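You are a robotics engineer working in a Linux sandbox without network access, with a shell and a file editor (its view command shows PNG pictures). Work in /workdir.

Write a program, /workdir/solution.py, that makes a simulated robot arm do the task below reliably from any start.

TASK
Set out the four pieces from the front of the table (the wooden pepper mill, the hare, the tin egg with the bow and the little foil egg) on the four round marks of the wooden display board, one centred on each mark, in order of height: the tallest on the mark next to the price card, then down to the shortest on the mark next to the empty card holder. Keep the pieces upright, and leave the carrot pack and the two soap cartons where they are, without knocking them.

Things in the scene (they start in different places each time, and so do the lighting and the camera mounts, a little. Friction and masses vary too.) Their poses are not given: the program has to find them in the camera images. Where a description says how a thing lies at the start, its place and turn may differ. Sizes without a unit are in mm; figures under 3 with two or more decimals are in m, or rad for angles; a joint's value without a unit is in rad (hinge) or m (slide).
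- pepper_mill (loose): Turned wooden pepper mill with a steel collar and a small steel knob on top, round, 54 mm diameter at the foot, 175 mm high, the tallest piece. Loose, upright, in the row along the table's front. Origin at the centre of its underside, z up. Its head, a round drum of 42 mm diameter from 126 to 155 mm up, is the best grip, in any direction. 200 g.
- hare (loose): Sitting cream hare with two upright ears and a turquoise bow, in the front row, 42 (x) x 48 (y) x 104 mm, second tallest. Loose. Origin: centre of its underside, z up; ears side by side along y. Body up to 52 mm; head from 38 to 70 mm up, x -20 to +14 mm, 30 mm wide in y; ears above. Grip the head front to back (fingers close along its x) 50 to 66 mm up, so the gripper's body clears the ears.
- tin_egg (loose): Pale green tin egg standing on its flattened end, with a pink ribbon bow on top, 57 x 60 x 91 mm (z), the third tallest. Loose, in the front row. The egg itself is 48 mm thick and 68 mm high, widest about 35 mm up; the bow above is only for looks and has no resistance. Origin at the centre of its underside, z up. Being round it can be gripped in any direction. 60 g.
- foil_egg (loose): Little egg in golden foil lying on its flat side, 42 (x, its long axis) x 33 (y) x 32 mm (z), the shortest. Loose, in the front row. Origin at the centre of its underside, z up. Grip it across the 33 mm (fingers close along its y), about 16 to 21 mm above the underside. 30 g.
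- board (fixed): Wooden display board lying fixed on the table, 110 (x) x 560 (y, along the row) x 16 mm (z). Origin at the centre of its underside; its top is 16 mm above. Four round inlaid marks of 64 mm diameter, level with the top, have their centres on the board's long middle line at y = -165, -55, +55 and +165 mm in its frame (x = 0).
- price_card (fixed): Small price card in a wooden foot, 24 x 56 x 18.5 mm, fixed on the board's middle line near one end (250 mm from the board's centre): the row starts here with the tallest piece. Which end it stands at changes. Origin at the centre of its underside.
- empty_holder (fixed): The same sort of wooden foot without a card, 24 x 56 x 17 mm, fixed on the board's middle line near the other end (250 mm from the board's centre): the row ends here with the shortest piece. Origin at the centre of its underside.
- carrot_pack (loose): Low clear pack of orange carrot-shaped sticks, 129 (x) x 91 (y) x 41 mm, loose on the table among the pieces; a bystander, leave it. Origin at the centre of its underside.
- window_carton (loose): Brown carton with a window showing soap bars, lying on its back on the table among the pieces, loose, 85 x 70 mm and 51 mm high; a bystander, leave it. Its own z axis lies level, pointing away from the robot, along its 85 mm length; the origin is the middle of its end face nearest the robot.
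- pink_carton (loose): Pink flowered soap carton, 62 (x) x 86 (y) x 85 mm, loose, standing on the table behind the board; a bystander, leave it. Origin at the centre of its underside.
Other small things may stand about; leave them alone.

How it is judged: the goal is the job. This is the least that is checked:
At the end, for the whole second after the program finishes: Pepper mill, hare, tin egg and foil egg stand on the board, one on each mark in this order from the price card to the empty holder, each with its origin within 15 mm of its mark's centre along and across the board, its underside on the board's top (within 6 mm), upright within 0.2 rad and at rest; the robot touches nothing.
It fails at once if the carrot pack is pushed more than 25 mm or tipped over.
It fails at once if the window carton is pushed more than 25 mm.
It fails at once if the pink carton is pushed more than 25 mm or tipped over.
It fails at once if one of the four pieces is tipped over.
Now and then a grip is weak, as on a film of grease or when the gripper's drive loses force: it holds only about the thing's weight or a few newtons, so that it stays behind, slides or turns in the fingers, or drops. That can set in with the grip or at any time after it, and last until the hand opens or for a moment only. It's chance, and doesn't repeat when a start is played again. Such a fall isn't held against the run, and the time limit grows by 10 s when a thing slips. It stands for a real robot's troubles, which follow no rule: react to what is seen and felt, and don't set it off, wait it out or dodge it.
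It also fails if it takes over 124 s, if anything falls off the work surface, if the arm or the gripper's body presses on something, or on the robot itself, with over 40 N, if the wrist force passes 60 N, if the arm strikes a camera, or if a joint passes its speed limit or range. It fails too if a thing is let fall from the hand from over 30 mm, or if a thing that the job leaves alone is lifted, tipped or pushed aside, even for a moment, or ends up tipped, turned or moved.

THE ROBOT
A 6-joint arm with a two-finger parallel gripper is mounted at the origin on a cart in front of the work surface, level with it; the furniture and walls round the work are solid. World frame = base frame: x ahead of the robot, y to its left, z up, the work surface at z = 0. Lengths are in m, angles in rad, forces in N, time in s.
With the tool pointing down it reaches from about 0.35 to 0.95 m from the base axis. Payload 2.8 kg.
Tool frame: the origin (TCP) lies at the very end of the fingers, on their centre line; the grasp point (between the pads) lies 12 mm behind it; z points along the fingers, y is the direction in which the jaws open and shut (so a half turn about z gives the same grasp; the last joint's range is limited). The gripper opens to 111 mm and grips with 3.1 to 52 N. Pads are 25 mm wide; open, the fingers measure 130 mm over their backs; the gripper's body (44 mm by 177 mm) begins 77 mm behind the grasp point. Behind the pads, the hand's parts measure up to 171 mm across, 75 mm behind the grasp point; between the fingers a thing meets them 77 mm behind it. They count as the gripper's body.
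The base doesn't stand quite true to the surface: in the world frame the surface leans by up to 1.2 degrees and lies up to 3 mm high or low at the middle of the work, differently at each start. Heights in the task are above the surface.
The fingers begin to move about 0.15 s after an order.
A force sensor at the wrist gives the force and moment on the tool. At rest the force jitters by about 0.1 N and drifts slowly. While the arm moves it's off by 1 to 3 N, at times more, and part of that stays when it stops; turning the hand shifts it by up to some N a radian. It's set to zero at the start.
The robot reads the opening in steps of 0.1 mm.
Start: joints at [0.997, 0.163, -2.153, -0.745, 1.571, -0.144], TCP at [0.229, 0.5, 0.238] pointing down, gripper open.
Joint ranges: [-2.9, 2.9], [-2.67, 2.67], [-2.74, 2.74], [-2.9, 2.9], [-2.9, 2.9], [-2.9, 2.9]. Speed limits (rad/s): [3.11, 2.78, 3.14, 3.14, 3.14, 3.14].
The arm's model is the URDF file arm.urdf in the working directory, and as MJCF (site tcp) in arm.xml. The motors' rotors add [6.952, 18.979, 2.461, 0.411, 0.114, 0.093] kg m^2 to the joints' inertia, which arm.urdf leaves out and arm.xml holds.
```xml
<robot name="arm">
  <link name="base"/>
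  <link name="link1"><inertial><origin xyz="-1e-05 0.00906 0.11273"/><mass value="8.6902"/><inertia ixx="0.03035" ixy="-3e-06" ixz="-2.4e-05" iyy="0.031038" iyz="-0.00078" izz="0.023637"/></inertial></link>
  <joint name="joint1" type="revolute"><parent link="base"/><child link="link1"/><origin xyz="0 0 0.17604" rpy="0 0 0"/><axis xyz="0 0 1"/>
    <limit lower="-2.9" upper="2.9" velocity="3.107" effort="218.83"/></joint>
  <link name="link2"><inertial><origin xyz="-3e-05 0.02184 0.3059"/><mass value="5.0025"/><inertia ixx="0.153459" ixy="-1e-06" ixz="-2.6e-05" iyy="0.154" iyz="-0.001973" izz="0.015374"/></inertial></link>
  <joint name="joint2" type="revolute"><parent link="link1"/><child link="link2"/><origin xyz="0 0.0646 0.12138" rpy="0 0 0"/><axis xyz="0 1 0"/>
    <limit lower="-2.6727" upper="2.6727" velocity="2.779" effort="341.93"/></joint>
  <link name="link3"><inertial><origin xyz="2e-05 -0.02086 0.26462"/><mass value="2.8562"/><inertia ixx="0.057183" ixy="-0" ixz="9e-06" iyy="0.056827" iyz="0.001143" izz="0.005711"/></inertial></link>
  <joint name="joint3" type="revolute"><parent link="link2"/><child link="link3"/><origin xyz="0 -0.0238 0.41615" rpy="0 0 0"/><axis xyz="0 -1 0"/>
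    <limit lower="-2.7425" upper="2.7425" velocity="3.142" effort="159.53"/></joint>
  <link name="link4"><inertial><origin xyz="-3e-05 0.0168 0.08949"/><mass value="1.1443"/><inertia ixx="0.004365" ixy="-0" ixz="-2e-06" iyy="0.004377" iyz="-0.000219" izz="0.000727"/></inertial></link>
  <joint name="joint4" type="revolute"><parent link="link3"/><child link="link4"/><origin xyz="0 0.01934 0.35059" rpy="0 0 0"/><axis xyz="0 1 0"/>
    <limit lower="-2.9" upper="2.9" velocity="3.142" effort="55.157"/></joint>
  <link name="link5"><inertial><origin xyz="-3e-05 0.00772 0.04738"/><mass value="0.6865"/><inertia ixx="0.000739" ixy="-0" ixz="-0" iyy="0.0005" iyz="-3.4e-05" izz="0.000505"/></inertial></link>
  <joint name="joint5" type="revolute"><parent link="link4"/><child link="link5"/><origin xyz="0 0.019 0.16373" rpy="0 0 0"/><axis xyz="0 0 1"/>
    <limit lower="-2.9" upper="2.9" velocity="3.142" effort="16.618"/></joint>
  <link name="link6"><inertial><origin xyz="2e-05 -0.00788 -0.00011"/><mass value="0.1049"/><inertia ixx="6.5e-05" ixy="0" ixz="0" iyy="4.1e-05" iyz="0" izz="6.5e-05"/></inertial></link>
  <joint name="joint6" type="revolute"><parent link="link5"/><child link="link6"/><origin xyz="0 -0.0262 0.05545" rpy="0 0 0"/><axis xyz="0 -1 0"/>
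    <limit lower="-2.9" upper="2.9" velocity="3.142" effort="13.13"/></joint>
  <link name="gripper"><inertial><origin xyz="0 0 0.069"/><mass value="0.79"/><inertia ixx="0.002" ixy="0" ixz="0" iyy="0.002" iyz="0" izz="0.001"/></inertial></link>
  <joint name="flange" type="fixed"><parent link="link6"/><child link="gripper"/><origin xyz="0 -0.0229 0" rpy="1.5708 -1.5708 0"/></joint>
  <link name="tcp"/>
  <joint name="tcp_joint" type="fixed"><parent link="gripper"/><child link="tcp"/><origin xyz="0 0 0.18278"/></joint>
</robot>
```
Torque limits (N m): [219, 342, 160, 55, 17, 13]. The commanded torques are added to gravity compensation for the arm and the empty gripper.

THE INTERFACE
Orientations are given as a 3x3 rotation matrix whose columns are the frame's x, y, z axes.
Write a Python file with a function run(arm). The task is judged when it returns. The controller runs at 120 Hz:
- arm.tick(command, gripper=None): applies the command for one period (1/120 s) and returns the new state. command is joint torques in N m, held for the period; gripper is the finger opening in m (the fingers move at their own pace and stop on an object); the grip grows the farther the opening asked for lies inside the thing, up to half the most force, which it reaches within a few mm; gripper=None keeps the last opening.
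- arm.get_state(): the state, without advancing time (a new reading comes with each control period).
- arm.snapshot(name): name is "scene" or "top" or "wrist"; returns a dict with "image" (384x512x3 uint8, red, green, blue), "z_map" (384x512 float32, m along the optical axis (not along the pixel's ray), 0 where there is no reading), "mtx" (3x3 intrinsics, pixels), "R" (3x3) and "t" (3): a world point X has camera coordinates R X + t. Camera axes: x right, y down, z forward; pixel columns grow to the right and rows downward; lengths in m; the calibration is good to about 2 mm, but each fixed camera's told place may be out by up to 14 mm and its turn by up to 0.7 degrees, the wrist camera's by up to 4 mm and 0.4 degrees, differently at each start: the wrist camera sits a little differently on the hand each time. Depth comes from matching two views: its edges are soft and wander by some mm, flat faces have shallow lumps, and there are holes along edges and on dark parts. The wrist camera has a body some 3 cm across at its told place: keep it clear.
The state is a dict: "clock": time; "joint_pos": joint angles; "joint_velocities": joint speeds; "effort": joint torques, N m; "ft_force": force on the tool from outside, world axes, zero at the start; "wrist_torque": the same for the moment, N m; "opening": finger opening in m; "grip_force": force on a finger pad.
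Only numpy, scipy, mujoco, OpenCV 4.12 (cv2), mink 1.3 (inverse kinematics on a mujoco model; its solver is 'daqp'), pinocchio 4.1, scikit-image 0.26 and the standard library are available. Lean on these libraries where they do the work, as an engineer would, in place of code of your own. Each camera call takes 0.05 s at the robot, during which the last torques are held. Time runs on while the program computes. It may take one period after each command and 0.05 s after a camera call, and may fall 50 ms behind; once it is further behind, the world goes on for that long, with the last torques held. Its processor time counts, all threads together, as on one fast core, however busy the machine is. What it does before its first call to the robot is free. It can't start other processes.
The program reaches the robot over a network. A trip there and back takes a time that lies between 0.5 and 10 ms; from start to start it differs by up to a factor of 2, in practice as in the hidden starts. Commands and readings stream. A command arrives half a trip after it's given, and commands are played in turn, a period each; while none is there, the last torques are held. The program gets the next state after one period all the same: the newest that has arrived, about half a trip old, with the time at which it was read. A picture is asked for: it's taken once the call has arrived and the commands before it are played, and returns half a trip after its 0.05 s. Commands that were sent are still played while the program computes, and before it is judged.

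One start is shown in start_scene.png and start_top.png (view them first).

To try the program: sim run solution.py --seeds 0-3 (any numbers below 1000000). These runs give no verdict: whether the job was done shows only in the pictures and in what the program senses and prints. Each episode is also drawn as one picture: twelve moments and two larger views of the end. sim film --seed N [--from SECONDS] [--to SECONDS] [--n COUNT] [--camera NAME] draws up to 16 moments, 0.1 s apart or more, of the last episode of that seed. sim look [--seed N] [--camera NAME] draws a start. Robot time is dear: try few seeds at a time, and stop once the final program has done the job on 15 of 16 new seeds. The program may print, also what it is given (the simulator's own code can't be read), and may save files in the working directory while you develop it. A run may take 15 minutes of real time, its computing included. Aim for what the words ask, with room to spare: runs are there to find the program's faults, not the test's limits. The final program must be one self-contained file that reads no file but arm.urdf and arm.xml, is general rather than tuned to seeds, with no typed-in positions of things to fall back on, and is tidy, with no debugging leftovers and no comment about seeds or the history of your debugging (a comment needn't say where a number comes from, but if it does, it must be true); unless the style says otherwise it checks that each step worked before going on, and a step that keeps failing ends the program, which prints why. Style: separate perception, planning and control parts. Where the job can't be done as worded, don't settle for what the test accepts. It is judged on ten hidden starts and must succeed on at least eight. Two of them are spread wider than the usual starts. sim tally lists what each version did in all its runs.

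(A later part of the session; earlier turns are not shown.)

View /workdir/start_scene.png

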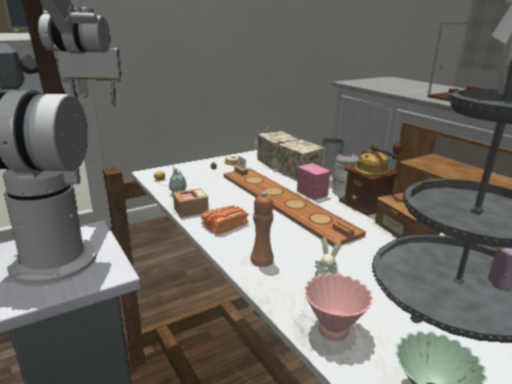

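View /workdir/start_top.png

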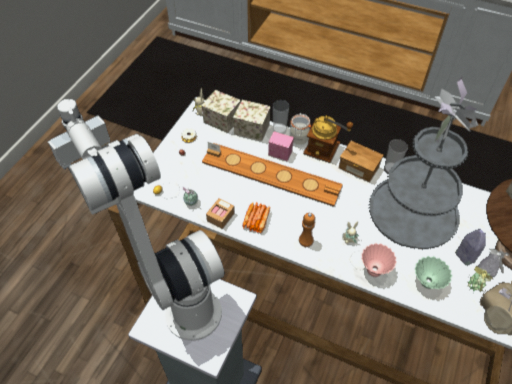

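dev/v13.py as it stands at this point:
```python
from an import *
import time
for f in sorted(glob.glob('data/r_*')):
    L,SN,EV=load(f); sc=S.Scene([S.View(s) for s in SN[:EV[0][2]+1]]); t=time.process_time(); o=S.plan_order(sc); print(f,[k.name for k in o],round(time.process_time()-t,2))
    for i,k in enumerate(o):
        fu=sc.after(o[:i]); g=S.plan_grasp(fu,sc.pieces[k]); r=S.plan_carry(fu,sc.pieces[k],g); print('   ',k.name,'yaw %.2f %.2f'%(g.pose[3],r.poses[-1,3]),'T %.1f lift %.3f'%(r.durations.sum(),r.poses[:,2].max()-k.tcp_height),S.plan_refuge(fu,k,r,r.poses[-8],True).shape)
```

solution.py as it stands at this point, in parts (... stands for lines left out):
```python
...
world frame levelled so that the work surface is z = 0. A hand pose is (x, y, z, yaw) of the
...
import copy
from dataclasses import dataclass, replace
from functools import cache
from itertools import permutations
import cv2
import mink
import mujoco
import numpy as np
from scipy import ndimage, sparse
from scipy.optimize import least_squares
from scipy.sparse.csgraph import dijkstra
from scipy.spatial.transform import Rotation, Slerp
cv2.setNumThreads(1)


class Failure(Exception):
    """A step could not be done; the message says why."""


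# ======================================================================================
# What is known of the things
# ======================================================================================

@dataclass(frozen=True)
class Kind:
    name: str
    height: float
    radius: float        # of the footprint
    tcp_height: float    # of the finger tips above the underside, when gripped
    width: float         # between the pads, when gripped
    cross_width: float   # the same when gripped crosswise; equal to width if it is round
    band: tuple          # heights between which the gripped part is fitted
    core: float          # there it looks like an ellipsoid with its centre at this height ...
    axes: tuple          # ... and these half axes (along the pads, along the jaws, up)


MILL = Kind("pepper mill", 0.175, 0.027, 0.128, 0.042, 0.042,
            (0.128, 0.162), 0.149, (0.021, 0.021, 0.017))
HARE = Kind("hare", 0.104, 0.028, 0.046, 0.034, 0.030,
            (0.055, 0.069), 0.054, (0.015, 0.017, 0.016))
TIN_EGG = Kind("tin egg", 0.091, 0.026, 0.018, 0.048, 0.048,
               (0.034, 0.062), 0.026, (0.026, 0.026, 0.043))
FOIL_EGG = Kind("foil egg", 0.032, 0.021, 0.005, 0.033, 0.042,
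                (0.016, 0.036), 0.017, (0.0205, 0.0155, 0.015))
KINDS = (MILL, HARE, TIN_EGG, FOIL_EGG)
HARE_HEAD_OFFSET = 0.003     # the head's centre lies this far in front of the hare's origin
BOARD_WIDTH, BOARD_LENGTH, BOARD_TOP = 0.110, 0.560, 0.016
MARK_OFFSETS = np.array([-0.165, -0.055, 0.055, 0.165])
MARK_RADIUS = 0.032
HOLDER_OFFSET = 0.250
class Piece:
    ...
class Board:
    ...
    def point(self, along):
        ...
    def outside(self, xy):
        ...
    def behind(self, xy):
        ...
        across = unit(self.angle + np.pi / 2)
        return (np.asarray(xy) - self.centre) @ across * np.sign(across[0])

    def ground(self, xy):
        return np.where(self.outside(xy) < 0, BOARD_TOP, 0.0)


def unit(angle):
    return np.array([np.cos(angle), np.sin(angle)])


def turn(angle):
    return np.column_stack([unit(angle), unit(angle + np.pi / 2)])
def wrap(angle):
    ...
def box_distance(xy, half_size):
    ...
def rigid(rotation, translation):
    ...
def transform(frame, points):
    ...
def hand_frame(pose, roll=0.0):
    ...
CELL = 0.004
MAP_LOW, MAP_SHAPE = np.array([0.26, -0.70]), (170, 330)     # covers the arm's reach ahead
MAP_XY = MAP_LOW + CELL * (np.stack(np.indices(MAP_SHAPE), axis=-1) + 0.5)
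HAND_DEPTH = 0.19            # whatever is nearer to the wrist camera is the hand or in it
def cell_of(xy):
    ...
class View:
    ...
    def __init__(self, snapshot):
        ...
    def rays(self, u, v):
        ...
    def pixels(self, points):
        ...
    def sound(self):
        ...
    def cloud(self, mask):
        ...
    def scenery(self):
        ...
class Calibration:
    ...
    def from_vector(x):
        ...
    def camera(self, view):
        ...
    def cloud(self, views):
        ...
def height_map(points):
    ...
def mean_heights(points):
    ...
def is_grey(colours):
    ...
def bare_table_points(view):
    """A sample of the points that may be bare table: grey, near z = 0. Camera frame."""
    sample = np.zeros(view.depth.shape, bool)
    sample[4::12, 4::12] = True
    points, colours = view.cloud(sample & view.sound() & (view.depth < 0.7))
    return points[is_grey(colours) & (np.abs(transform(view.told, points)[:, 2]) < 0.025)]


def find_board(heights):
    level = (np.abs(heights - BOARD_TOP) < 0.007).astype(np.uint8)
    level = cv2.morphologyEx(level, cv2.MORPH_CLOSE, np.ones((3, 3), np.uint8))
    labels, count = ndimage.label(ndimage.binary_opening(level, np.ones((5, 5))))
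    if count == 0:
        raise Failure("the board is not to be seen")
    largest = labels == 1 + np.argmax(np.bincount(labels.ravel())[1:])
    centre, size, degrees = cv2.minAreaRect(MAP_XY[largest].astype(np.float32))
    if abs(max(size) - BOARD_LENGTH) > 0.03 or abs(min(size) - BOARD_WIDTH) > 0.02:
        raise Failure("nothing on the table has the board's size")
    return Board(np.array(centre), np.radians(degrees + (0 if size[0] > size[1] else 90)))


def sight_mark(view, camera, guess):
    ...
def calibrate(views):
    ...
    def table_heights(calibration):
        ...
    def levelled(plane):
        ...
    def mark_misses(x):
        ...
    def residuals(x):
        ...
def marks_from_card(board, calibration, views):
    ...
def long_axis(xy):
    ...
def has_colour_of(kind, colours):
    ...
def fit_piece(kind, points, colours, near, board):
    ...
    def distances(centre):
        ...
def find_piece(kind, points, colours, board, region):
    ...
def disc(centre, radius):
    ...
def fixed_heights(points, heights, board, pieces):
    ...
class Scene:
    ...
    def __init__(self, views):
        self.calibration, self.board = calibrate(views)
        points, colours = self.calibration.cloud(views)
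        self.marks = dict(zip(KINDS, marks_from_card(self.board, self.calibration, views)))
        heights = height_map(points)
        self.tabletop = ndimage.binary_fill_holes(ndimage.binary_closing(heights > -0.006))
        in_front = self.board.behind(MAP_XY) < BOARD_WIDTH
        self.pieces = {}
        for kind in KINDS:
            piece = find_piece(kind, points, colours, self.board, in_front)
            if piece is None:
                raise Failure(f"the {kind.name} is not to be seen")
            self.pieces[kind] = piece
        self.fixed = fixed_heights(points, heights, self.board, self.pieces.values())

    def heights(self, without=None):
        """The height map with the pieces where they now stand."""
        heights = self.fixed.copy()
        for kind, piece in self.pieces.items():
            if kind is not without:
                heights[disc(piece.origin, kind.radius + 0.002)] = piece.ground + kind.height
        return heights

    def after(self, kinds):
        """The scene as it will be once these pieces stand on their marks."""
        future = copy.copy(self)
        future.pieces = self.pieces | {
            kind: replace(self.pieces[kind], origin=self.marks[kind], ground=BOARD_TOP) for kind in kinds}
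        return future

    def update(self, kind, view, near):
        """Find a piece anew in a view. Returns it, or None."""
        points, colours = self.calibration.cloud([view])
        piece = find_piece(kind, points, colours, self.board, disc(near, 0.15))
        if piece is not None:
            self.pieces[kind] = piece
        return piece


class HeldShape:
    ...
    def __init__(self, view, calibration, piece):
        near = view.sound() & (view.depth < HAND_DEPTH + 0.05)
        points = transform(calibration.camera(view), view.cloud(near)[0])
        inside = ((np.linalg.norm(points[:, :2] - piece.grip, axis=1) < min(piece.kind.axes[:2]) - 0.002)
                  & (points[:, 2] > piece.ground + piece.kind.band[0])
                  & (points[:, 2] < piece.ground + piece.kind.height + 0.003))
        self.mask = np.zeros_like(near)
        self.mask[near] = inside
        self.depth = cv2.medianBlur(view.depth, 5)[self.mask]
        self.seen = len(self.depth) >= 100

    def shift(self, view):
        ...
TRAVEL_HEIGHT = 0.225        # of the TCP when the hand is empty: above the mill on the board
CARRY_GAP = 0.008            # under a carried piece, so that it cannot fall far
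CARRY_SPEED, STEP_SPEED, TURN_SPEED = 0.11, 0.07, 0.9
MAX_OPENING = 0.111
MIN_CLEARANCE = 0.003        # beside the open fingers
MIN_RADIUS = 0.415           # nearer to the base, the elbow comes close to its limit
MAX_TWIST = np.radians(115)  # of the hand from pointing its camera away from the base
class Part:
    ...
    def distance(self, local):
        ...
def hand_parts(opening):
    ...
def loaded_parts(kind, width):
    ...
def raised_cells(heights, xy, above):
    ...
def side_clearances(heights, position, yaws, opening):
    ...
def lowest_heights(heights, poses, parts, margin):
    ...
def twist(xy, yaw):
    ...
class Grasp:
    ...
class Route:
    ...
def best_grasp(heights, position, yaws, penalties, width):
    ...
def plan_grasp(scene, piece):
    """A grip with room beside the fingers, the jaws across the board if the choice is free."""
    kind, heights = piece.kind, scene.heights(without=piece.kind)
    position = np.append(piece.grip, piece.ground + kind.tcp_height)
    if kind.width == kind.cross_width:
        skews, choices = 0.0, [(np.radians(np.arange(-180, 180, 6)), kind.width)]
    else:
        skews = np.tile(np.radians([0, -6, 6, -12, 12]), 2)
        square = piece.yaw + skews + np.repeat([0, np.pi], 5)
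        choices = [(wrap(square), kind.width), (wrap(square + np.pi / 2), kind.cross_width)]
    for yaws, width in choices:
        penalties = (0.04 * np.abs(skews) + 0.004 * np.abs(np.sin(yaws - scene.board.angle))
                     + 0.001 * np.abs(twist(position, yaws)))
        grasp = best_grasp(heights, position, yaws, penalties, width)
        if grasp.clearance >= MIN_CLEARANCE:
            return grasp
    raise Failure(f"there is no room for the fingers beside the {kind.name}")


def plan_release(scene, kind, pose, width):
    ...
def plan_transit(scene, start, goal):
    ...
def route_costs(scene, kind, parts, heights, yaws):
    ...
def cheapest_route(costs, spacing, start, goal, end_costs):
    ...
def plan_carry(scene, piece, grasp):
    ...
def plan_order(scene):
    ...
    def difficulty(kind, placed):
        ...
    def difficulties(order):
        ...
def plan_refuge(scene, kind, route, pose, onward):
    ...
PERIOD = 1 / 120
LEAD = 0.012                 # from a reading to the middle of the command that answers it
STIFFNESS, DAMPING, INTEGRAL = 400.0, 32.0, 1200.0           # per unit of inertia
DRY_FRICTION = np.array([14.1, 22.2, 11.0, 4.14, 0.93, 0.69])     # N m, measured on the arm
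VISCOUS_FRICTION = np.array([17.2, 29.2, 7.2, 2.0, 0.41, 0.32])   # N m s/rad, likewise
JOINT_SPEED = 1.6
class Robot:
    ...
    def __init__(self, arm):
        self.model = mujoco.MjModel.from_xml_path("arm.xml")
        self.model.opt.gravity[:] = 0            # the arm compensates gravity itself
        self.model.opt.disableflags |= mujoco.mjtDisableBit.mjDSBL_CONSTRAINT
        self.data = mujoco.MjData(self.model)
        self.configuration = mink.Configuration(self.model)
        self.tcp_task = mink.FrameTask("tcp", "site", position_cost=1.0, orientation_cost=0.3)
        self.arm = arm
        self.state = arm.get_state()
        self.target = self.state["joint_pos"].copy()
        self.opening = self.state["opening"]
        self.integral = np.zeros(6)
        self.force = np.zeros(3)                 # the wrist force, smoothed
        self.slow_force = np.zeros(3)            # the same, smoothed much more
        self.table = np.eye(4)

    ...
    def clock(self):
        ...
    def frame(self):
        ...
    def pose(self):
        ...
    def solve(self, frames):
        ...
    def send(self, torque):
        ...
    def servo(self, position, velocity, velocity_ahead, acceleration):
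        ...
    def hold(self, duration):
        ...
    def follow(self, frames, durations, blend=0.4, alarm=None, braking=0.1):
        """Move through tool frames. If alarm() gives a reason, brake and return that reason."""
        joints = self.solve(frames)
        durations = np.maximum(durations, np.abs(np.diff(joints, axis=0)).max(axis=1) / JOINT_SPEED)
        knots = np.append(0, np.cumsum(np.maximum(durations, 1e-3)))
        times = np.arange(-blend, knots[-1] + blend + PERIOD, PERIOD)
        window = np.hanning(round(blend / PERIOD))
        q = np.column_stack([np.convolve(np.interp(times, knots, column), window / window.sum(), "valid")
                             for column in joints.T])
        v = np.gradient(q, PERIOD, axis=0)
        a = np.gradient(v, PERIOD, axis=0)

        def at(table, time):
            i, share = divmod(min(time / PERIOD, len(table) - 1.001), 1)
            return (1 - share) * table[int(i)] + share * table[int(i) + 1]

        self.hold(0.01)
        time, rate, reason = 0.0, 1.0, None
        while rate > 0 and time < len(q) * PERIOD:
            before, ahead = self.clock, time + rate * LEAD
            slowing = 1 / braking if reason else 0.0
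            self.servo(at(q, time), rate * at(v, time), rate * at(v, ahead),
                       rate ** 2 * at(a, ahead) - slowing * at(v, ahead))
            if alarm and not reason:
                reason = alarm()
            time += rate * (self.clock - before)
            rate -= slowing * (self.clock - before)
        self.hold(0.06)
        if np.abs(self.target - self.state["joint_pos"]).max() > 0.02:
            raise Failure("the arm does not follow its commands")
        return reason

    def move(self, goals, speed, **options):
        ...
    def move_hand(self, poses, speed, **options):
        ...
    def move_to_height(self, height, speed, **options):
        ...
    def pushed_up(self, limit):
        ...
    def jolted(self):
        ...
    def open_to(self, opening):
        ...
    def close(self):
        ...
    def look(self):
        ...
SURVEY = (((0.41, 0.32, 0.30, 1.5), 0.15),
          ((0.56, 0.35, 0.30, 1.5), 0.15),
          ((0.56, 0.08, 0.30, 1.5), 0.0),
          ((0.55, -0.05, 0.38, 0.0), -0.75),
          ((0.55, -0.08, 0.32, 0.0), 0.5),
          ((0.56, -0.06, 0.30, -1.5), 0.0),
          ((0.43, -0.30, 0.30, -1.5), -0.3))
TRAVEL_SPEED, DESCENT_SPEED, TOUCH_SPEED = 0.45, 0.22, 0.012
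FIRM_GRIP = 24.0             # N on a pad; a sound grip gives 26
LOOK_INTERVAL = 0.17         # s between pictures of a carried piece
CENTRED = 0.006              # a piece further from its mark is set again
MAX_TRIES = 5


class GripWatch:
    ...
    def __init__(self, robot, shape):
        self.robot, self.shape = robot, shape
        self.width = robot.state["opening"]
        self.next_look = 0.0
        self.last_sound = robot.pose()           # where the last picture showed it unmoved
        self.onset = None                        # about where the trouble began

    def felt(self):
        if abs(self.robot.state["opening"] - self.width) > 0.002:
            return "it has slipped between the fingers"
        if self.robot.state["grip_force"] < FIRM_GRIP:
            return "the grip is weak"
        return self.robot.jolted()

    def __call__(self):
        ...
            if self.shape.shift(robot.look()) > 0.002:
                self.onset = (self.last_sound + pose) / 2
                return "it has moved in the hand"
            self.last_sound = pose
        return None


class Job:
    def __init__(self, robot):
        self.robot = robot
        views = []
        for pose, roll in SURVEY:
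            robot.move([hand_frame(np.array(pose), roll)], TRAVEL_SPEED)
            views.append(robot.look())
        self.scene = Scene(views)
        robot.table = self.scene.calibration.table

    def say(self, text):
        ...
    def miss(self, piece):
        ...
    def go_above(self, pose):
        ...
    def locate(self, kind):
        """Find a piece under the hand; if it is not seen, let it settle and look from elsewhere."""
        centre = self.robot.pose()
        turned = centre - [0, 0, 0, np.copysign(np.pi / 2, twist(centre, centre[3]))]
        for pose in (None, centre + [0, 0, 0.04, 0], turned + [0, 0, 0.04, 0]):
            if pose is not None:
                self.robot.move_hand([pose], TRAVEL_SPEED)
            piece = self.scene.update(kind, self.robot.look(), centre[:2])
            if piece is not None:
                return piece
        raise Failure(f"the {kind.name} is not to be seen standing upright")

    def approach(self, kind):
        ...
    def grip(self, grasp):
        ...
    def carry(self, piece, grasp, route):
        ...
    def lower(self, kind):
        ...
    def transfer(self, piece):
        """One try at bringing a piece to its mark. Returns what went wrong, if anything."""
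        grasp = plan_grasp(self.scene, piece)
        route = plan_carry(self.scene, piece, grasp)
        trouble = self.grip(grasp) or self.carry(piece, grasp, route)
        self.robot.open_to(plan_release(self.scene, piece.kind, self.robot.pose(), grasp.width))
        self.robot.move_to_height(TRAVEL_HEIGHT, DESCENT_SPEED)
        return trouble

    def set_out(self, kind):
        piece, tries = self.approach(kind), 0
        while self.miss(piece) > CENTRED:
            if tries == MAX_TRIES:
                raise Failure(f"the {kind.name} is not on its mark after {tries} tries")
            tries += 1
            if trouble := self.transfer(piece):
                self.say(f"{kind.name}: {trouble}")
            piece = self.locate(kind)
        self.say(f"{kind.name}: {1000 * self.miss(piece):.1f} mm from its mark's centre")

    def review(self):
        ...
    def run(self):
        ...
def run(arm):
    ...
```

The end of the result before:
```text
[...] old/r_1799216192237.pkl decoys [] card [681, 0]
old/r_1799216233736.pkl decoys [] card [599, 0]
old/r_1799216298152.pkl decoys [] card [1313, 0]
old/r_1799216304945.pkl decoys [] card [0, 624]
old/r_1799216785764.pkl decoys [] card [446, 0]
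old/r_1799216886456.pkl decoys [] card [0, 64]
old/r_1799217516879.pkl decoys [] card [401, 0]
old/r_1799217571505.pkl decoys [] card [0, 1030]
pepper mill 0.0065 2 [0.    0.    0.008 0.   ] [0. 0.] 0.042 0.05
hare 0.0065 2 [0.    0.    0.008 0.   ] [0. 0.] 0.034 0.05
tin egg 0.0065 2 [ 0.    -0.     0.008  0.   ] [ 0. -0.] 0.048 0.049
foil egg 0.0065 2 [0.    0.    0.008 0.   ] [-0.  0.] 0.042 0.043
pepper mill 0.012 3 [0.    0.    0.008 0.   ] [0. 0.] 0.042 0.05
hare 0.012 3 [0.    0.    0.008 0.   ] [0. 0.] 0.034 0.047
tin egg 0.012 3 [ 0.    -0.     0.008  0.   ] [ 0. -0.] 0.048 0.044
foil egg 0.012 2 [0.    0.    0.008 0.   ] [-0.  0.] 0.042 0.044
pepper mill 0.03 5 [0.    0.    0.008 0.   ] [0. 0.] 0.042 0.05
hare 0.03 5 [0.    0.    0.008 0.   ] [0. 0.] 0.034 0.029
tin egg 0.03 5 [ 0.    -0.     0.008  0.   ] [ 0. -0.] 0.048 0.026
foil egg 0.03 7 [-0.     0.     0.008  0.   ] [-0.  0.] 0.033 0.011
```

```bash
cd /workdir; python - <<'E'
s=open('solution.py').read()
def rep(a,b):
    global s
    assert s.count(a)==1,(s.count(a),a)
    s=s.replace(a,b)
rep('''def find_board(heights):
''','''def largest_blob(mask):
    labels, _ = ndimage.label(mask)
    return labels == 1 + np.argmax(np.bincount(labels.ravel(), minlength=2)[1:])


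def find_tabletop(heights):
    return ndimage.binary_fill_holes(largest_blob(ndimage.binary_closing(heights > -0.006)))


def find_board(heights):
''')
rep('''    labels, count = ndimage.label(ndimage.binary_opening(level, np.ones((5, 5))))
    if count == 0:
        raise Failure("the board is not to be seen")
    largest = labels == 1 + np.argmax(np.bincount(labels.ravel())[1:])
''','''    largest = largest_blob(ndimage.binary_opening(level, np.ones((5, 5))))
    if not largest.any():
        raise Failure("the board is not to be seen")
''')
rep('''        self.tabletop = ndimage.binary_fill_holes(ndimage.binary_closing(heights > -0.006))
''','''        self.tabletop = find_tabletop(heights)
''')
rep("find_piece(kind, points, colours, self.board, in_front)","find_piece(kind, points, colours, self.board, in_front & self.places_for(kind))")
rep('''        piece = find_piece(kind, points, colours, self.board, disc(near, 0.15))
''','''        region = disc(near, 0.15) & self.places_for(kind)
        piece = find_piece(kind, points, colours, self.board, region)
''')
rep('''    def heights(self, without=None):''','''    def places_for(self, kind):
        """Mask of where a piece can be: on the table, and not where another one stands."""
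        places = self.tabletop.copy()
        for other, piece in self.pieces.items():
            if other is not kind:
                places &= ~disc(piece.origin, other.radius)
        return places

    def heights(self, without=None):''')
rep('''        future.pieces = self.pieces | {
            kind: replace(self.pieces[kind], origin=self.marks[kind], ground=BOARD_TOP) for kind in kinds}
''','''        future.pieces = dict(self.pieces)
        for kind in kinds:
            future.pieces[kind] = replace(self.pieces[kind], origin=self.marks[kind], ground=BOARD_TOP)
''')
rep('''        inside = ((np.linalg.norm(points[:, :2] - piece.grip, axis=1) < min(piece.kind.axes[:2]) - 0.002)
''','''        away = np.linalg.norm(points[:, :2] - piece.grip, axis=1)
        inside = ((away < min(piece.kind.axes[:2]) - 0.002)
''')
rep('''        window = np.hanning(round(blend / PERIOD))
        q = np.column_stack([np.convolve(np.interp(times, knots, column), window / window.sum(), "valid")
''','''        window = np.hanning(round(blend / PERIOD))
        window /= window.sum()
        q = np.column_stack([np.convolve(np.interp(times, knots, column), window, "valid")
''')
rep('''"""Find a piece under the hand; if it is not seen, let it settle and look from elsewhere."""''','''"""Find a piece under the hand; failing that, from higher up and with the hand turned."""''')
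rep('''        self.robot.open_to(plan_release(self.scene, piece.kind, self.robot.pose(), grasp.width))
''','''        release = plan_release(self.scene, piece.kind, self.robot.pose(), grasp.width)
        self.robot.open_to(max(release, self.robot.state["opening"]))
''')
rep('''def unit(angle):''','''# ======================================================================================
# Geometry
# ======================================================================================

def unit(angle):''')
rep('''        self.table = np.eye(4)
''','''        self.table = np.eye(4)                   # the table frame in the world, once it is known
''')
rep('''    def set_out(self, kind):
''','''    def set_out(self, kind):
        """Move a piece until it is seen standing centred on its mark."""
''')
rep('''class Job:
''','''class Job:
    """Surveys the table, then sets out the pieces one by one."""

''')
open('solution.py','w').write(s)
E
OMP_NUM_THREADS=1 OPENBLAS_NUM_THREADS=1 python dev/v13.py | grep data; python -m pyflakes solution.py 2>/dev/null
sed 's/choices = \[(wrap(square), kind.width), (wrap/choices = [(wrap/' solution.py | cat - dev/wrap.py > dev/rec_cross.py; diff <(head -n $(wc -l < solution.py) dev/rec_cross.py) solution.py; time sim run dev/rec_cross.py --seeds 6 | tee -a dev/runs.log
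```

```text
data/r_1799218471965.pkl ['foil egg', 'tin egg', 'pepper mill', 'hare'] 7.64
data/r_1799218480275.pkl ['pepper mill', 'hare', 'tin egg', 'foil egg'] 0.93
data/r_1799218512898.pkl ['pepper mill', 'hare', 'tin egg', 'foil egg'] 0.92
data/r_1799218523788.pkl ['pepper mill', 'hare', 'tin egg', 'foil egg'] 1.01
614c614
<         choices = [(wrap(square + np.pi / 2), kind.cross_width)]
---
>         choices = [(wrap(square), kind.width), (wrap(square + np.pi / 2), kind.cross_width)]
seed 6: ran (63.88 s, 5.88 s of it while the program computed)
  peaks (forces smoothed over 0.04 s; joint_speed as a share of its limit): {'wrist_N': 3.3, 'joint_speed': 0.51}
  printed:
     24.7 s  pepper mill: 0.3 mm from its mark's centre
     37.5 s  foil egg: 0.6 mm from its mark's centre
     43.9 s  hare: the grip is weak
     48.5 s  hare: the grip is weak
     53.2 s  hare: the grip is weak
     57.8 s  hare: the grip is weak
     62.4 s  hare: the grip is weak
    Stopped: the hare is not on its mark after 5 tries.
    /workdir/data/r_1799218905034.pkl
seed 6 drawn, picture: /workdir/pics/film_19_6.png
1 run

real	3m13.974s
user	0m0.057s
sys	0m0.009s
```

```bash
cd /workdir; python dev/an.py data/r_1799218905034.pkl 40.5 49 | grep -E "close|lower"; sim film --seed 6 --from 41 --to 43 --n 8 --camera wrist; python -c "
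import cv2,numpy as np
a=cv2.imread('pics/an.png');cv2.imwrite('pics/an2.png',np.vstack([a[:270],a[540:1080]]))"
```

View /workdir/pics/an2.png

View /workdir/pics/part_5_6.png

```text
16.87 close snap7 cpu0.05 (0.04141, 25.998927340842783)
23.38 lower snap40 cpu0.09 (array([ 0.6097,  0.0484,  0.1439, -1.5708]), 'pepper mill')
29.76 close snap42 cpu0.05 (0.039592, 25.999838914722204)
35.58 lower snap71 cpu0.10 (array([ 0.5974, -0.2814,  0.0207,  1.4362]), 'foil egg')
41.96 close snap73 cpu0.05 (0.035249, 23.94024923408324)
42.22 lower snap74 cpu0.00 (array([0.4776, 0.2343, 0.046 , 0.8962]), 'hare')
46.58 close snap75 cpu0.05 (0.035047, 23.82395308533887)
46.83 lower snap76 cpu0.00 (array([0.4778, 0.2343, 0.046 , 0.922 ]), 'hare')
51.18 close snap77 cpu0.04 (0.035249, 23.814040262750495)
51.45 lower snap78 cpu0.00 (array([0.4774, 0.234 , 0.046 , 0.9218]), 'hare')
55.83 close snap79 cpu0.05 (0.035047, 23.757733575630482)
56.08 lower snap80 cpu0.00 (array([0.4778, 0.234 , 0.046 , 0.9393]), 'hare')
60.46 close snap81 cpu0.05 (0.035148, 23.797490750457655)
60.72 lower snap82 cpu0.00 (array([0.4776, 0.234 , 0.046 , 0.9372]), 'hare')
picture: /workdir/pics/part_5_6.png
```

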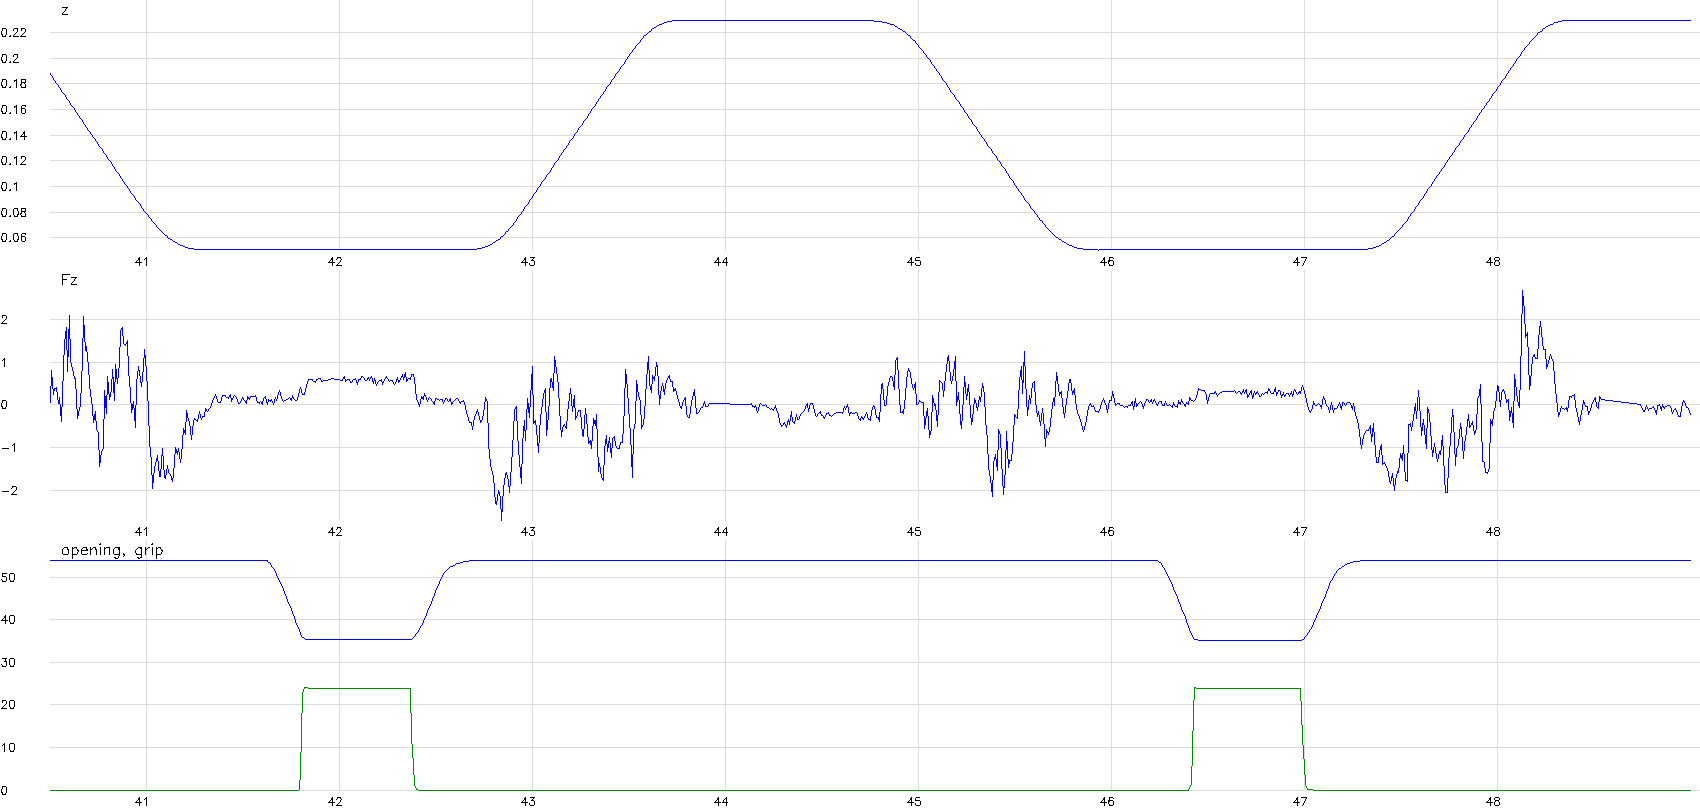

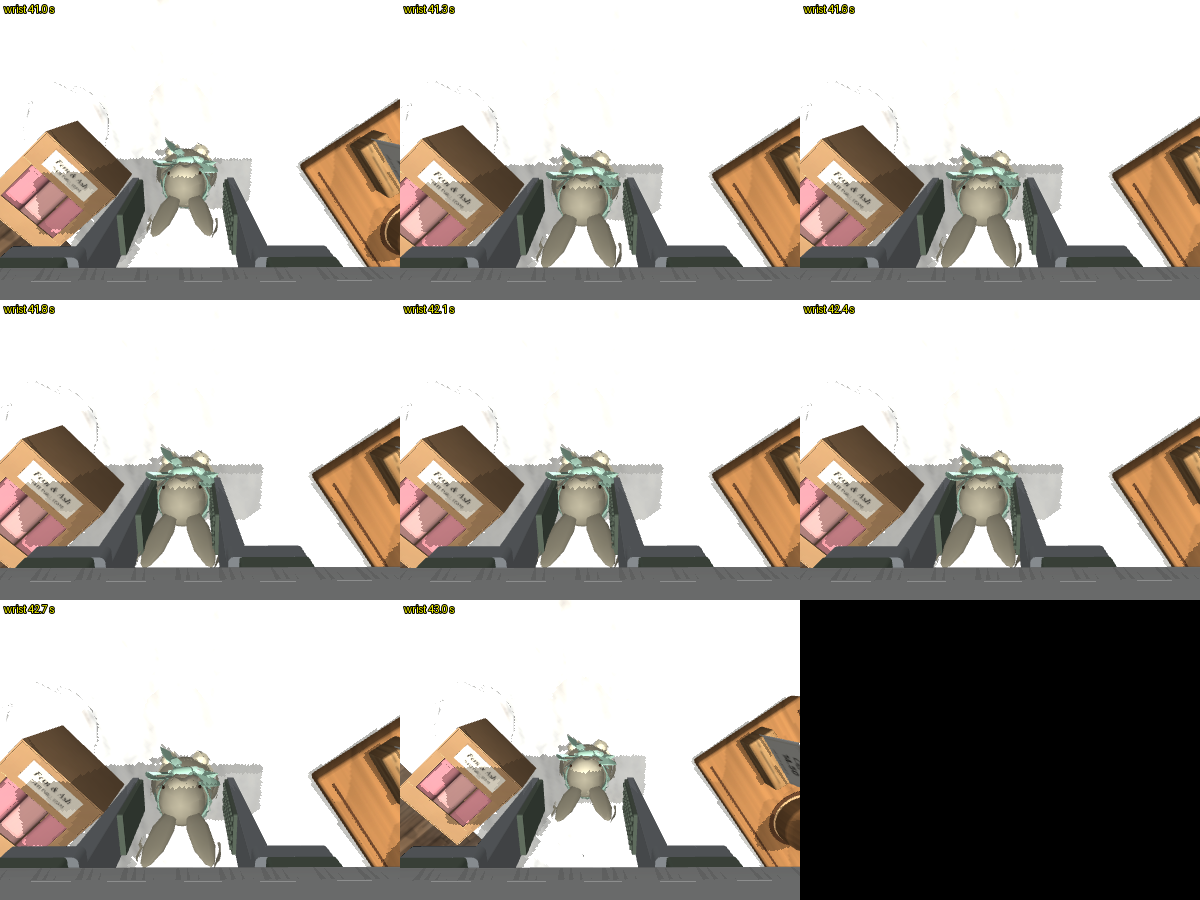

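```bash
cd /workdir; python - <<'E'
s=open('solution.py').read()
def rep(a,b):
    global s
    assert s.count(a)==1,(s.count(a),a)
    s=s.replace(a,b)
rep("0.046, 0.034, 0.030,","0.046, 0.034, 0.036,")
rep("FIRM_GRIP = 24.0             # N on a pad; a sound grip gives 26","FIRM_GRIP = 15.0             # N on a pad; a sound grip gives about 26")
rep('''        self.width = robot.state["opening"]
        self.next_look''','''        self.width = robot.state["opening"]
        self.least_force = max(FIRM_GRIP, robot.state["grip_force"] - 3.0)
        self.next_look''')
rep('''["grip_force"] < FIRM_GRIP:''','''["grip_force"] < self.least_force:''')
open('solution.py','w').write(s)
E
sed 's/choices = \[(wrap(square), kind.width), (wrap/choices = [(wrap/' solution.py | cat - dev/wrap.py > dev/rec_cross.py; time sim run dev/rec_cross.py --seeds 6 | tee -a dev/runs.log
```

```text
seed 6: ran (75.13 s, 6.24 s of it while the program computed)
  peaks (forces smoothed over 0.04 s; joint_speed as a share of its limit): {'wrist_N': 3.6, 'joint_speed': 0.51}
  printed:
     23.9 s  pepper mill: the grip is weak
     31.2 s  pepper mill: 0.3 mm from its mark's centre
     44.0 s  foil egg: 1.1 mm from its mark's centre
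     56.5 s  hare: 1.3 mm from its mark's centre
     72.4 s  tin egg: 0.9 mm from its mark's centre
    All four pieces stand on their marks.
    /workdir/data/r_1799219227675.pkl
seed 6 drawn, picture: /workdir/pics/film_20_6.png
1 run

real	4m41.812s
user	0m0.054s
sys	0m0.013s
```

```bash
cd /workdir; md5sum solution.py; time sim run solution.py --seeds 1000-1003 | tee -a dev/final.log
```

```text
7be70446216a97b7535d20b0b3d220b9  solution.py
seed 1000: ran (69.0 s, 5.71 s of it while the program computed)
  peaks (forces smoothed over 0.04 s; joint_speed as a share of its limit): {'wrist_N': 3.55, 'joint_speed': 0.51}
  printed:
     25.8 s  tin egg: 0.4 mm from its mark's centre
     31.9 s  pepper mill: the grip is weak
     42.2 s  pepper mill: 0.6 mm from its mark's centre
     53.1 s  hare: 0.5 mm from its mark's centre
     66.3 s  foil egg: 0.1 mm from its mark's centre
    All four pieces stand on their marks.
seed 1001: ran (65.28 s, 5.03 s of it while the program computed)
  peaks (forces smoothed over 0.04 s; joint_speed as a share of its limit): {'wrist_N': 4.05, 'joint_speed': 0.51}
  printed:
     27.9 s  hare: 0.3 mm from its mark's centre
     40.4 s  foil egg: 0.4 mm from its mark's centre
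     52.2 s  tin egg: 0.6 mm from its mark's centre
     62.5 s  pepper mill: 0.6 mm from its mark's centre
    All four pieces stand on their marks.
seed 1002: ran (70.72 s, 5.59 s of it while the program computed)
  peaks (forces smoothed over 0.04 s; joint_speed as a share of its limit): {'wrist_N': 3.31, 'joint_speed': 0.51}
  printed:
     29.2 s  foil egg: 0.6 mm from its mark's centre
     41.6 s  hare: 0.6 mm from its mark's centre
     46.7 s  pepper mill: the grip is weak
     54.9 s  pepper mill: 0.2 mm from its mark's centre
     67.7 s  tin egg: 0.5 mm from its mark's centre
    All four pieces stand on their marks.
seed 1003: ran (56.88 s, 2.08 s of it while the program computed)
  peaks (forces smoothed over 0.04 s; joint_speed as a share of its limit): {'wrist_N': 3.99, 'joint_speed': 0.51}
  printed:
     20.8 s  hare: 1.2 mm from its mark's centre
     30.7 s  pepper mill: 0.2 mm from its mark's centre
     41.5 s  tin egg: 0.6 mm from its mark's centre
     53.8 s  foil egg: 0.3 mm from its mark's centre
    All four pieces stand on their marks.
seed 1000 drawn, picture: /workdir/pics/film_24_1000.png
seed 1001 drawn, picture: /workdir/pics/film_24_1001.png
seed 1002 drawn, picture: /workdir/pics/film_24_1002.png
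seed 1003 drawn, picture: /workdir/pics/film_24_1003.png
4 run

real	5m46.077s
user	0m0.057s
sys	0m0.013s
```

```bash
cd /workdir; cat > dev/ba.py <<'E'
import sys,subprocess,cv2,numpy as np
rows=[]
for s in sys.argv[1:]:
    f=subprocess.run(['sim','film','--seed',s,'--n','2','--camera','top'],capture_output=True,text=True).stdout.split()[-1]
    im=cv2.imread(f); h=im.shape[0]; w=h*4//3; a,b=im[:,:w],im[:,w:2*w]; k=w/512
    c=lambda x:cv2.resize(x[int(85*k):int(300*k),int(120*k):int(430*k)],(620,430),interpolation=cv2.INTER_CUBIC)
    r=np.hstack([c(a),c(b),c(cv2.convertScaleAbs(cv2.absdiff(a,b),alpha=3))]); cv2.putText(r,s,(5,30),0,1,(0,255,255),2); rows.append(r); print(f,im.shape)
cv2.imwrite('pics/ba.png',np.vstack(rows))
E
python dev/ba.py 1000 1001 1002 1003
```

View /workdir/pics/ba.png

```text
/workdir/pics/part_6_1000.png (450, 1200, 3)
/workdir/pics/part_7_1001.png (450, 1200, 3)
/workdir/pics/part_8_1002.png (450, 1200, 3)
/workdir/pics/part_9_1003.png (450, 1200, 3)
```

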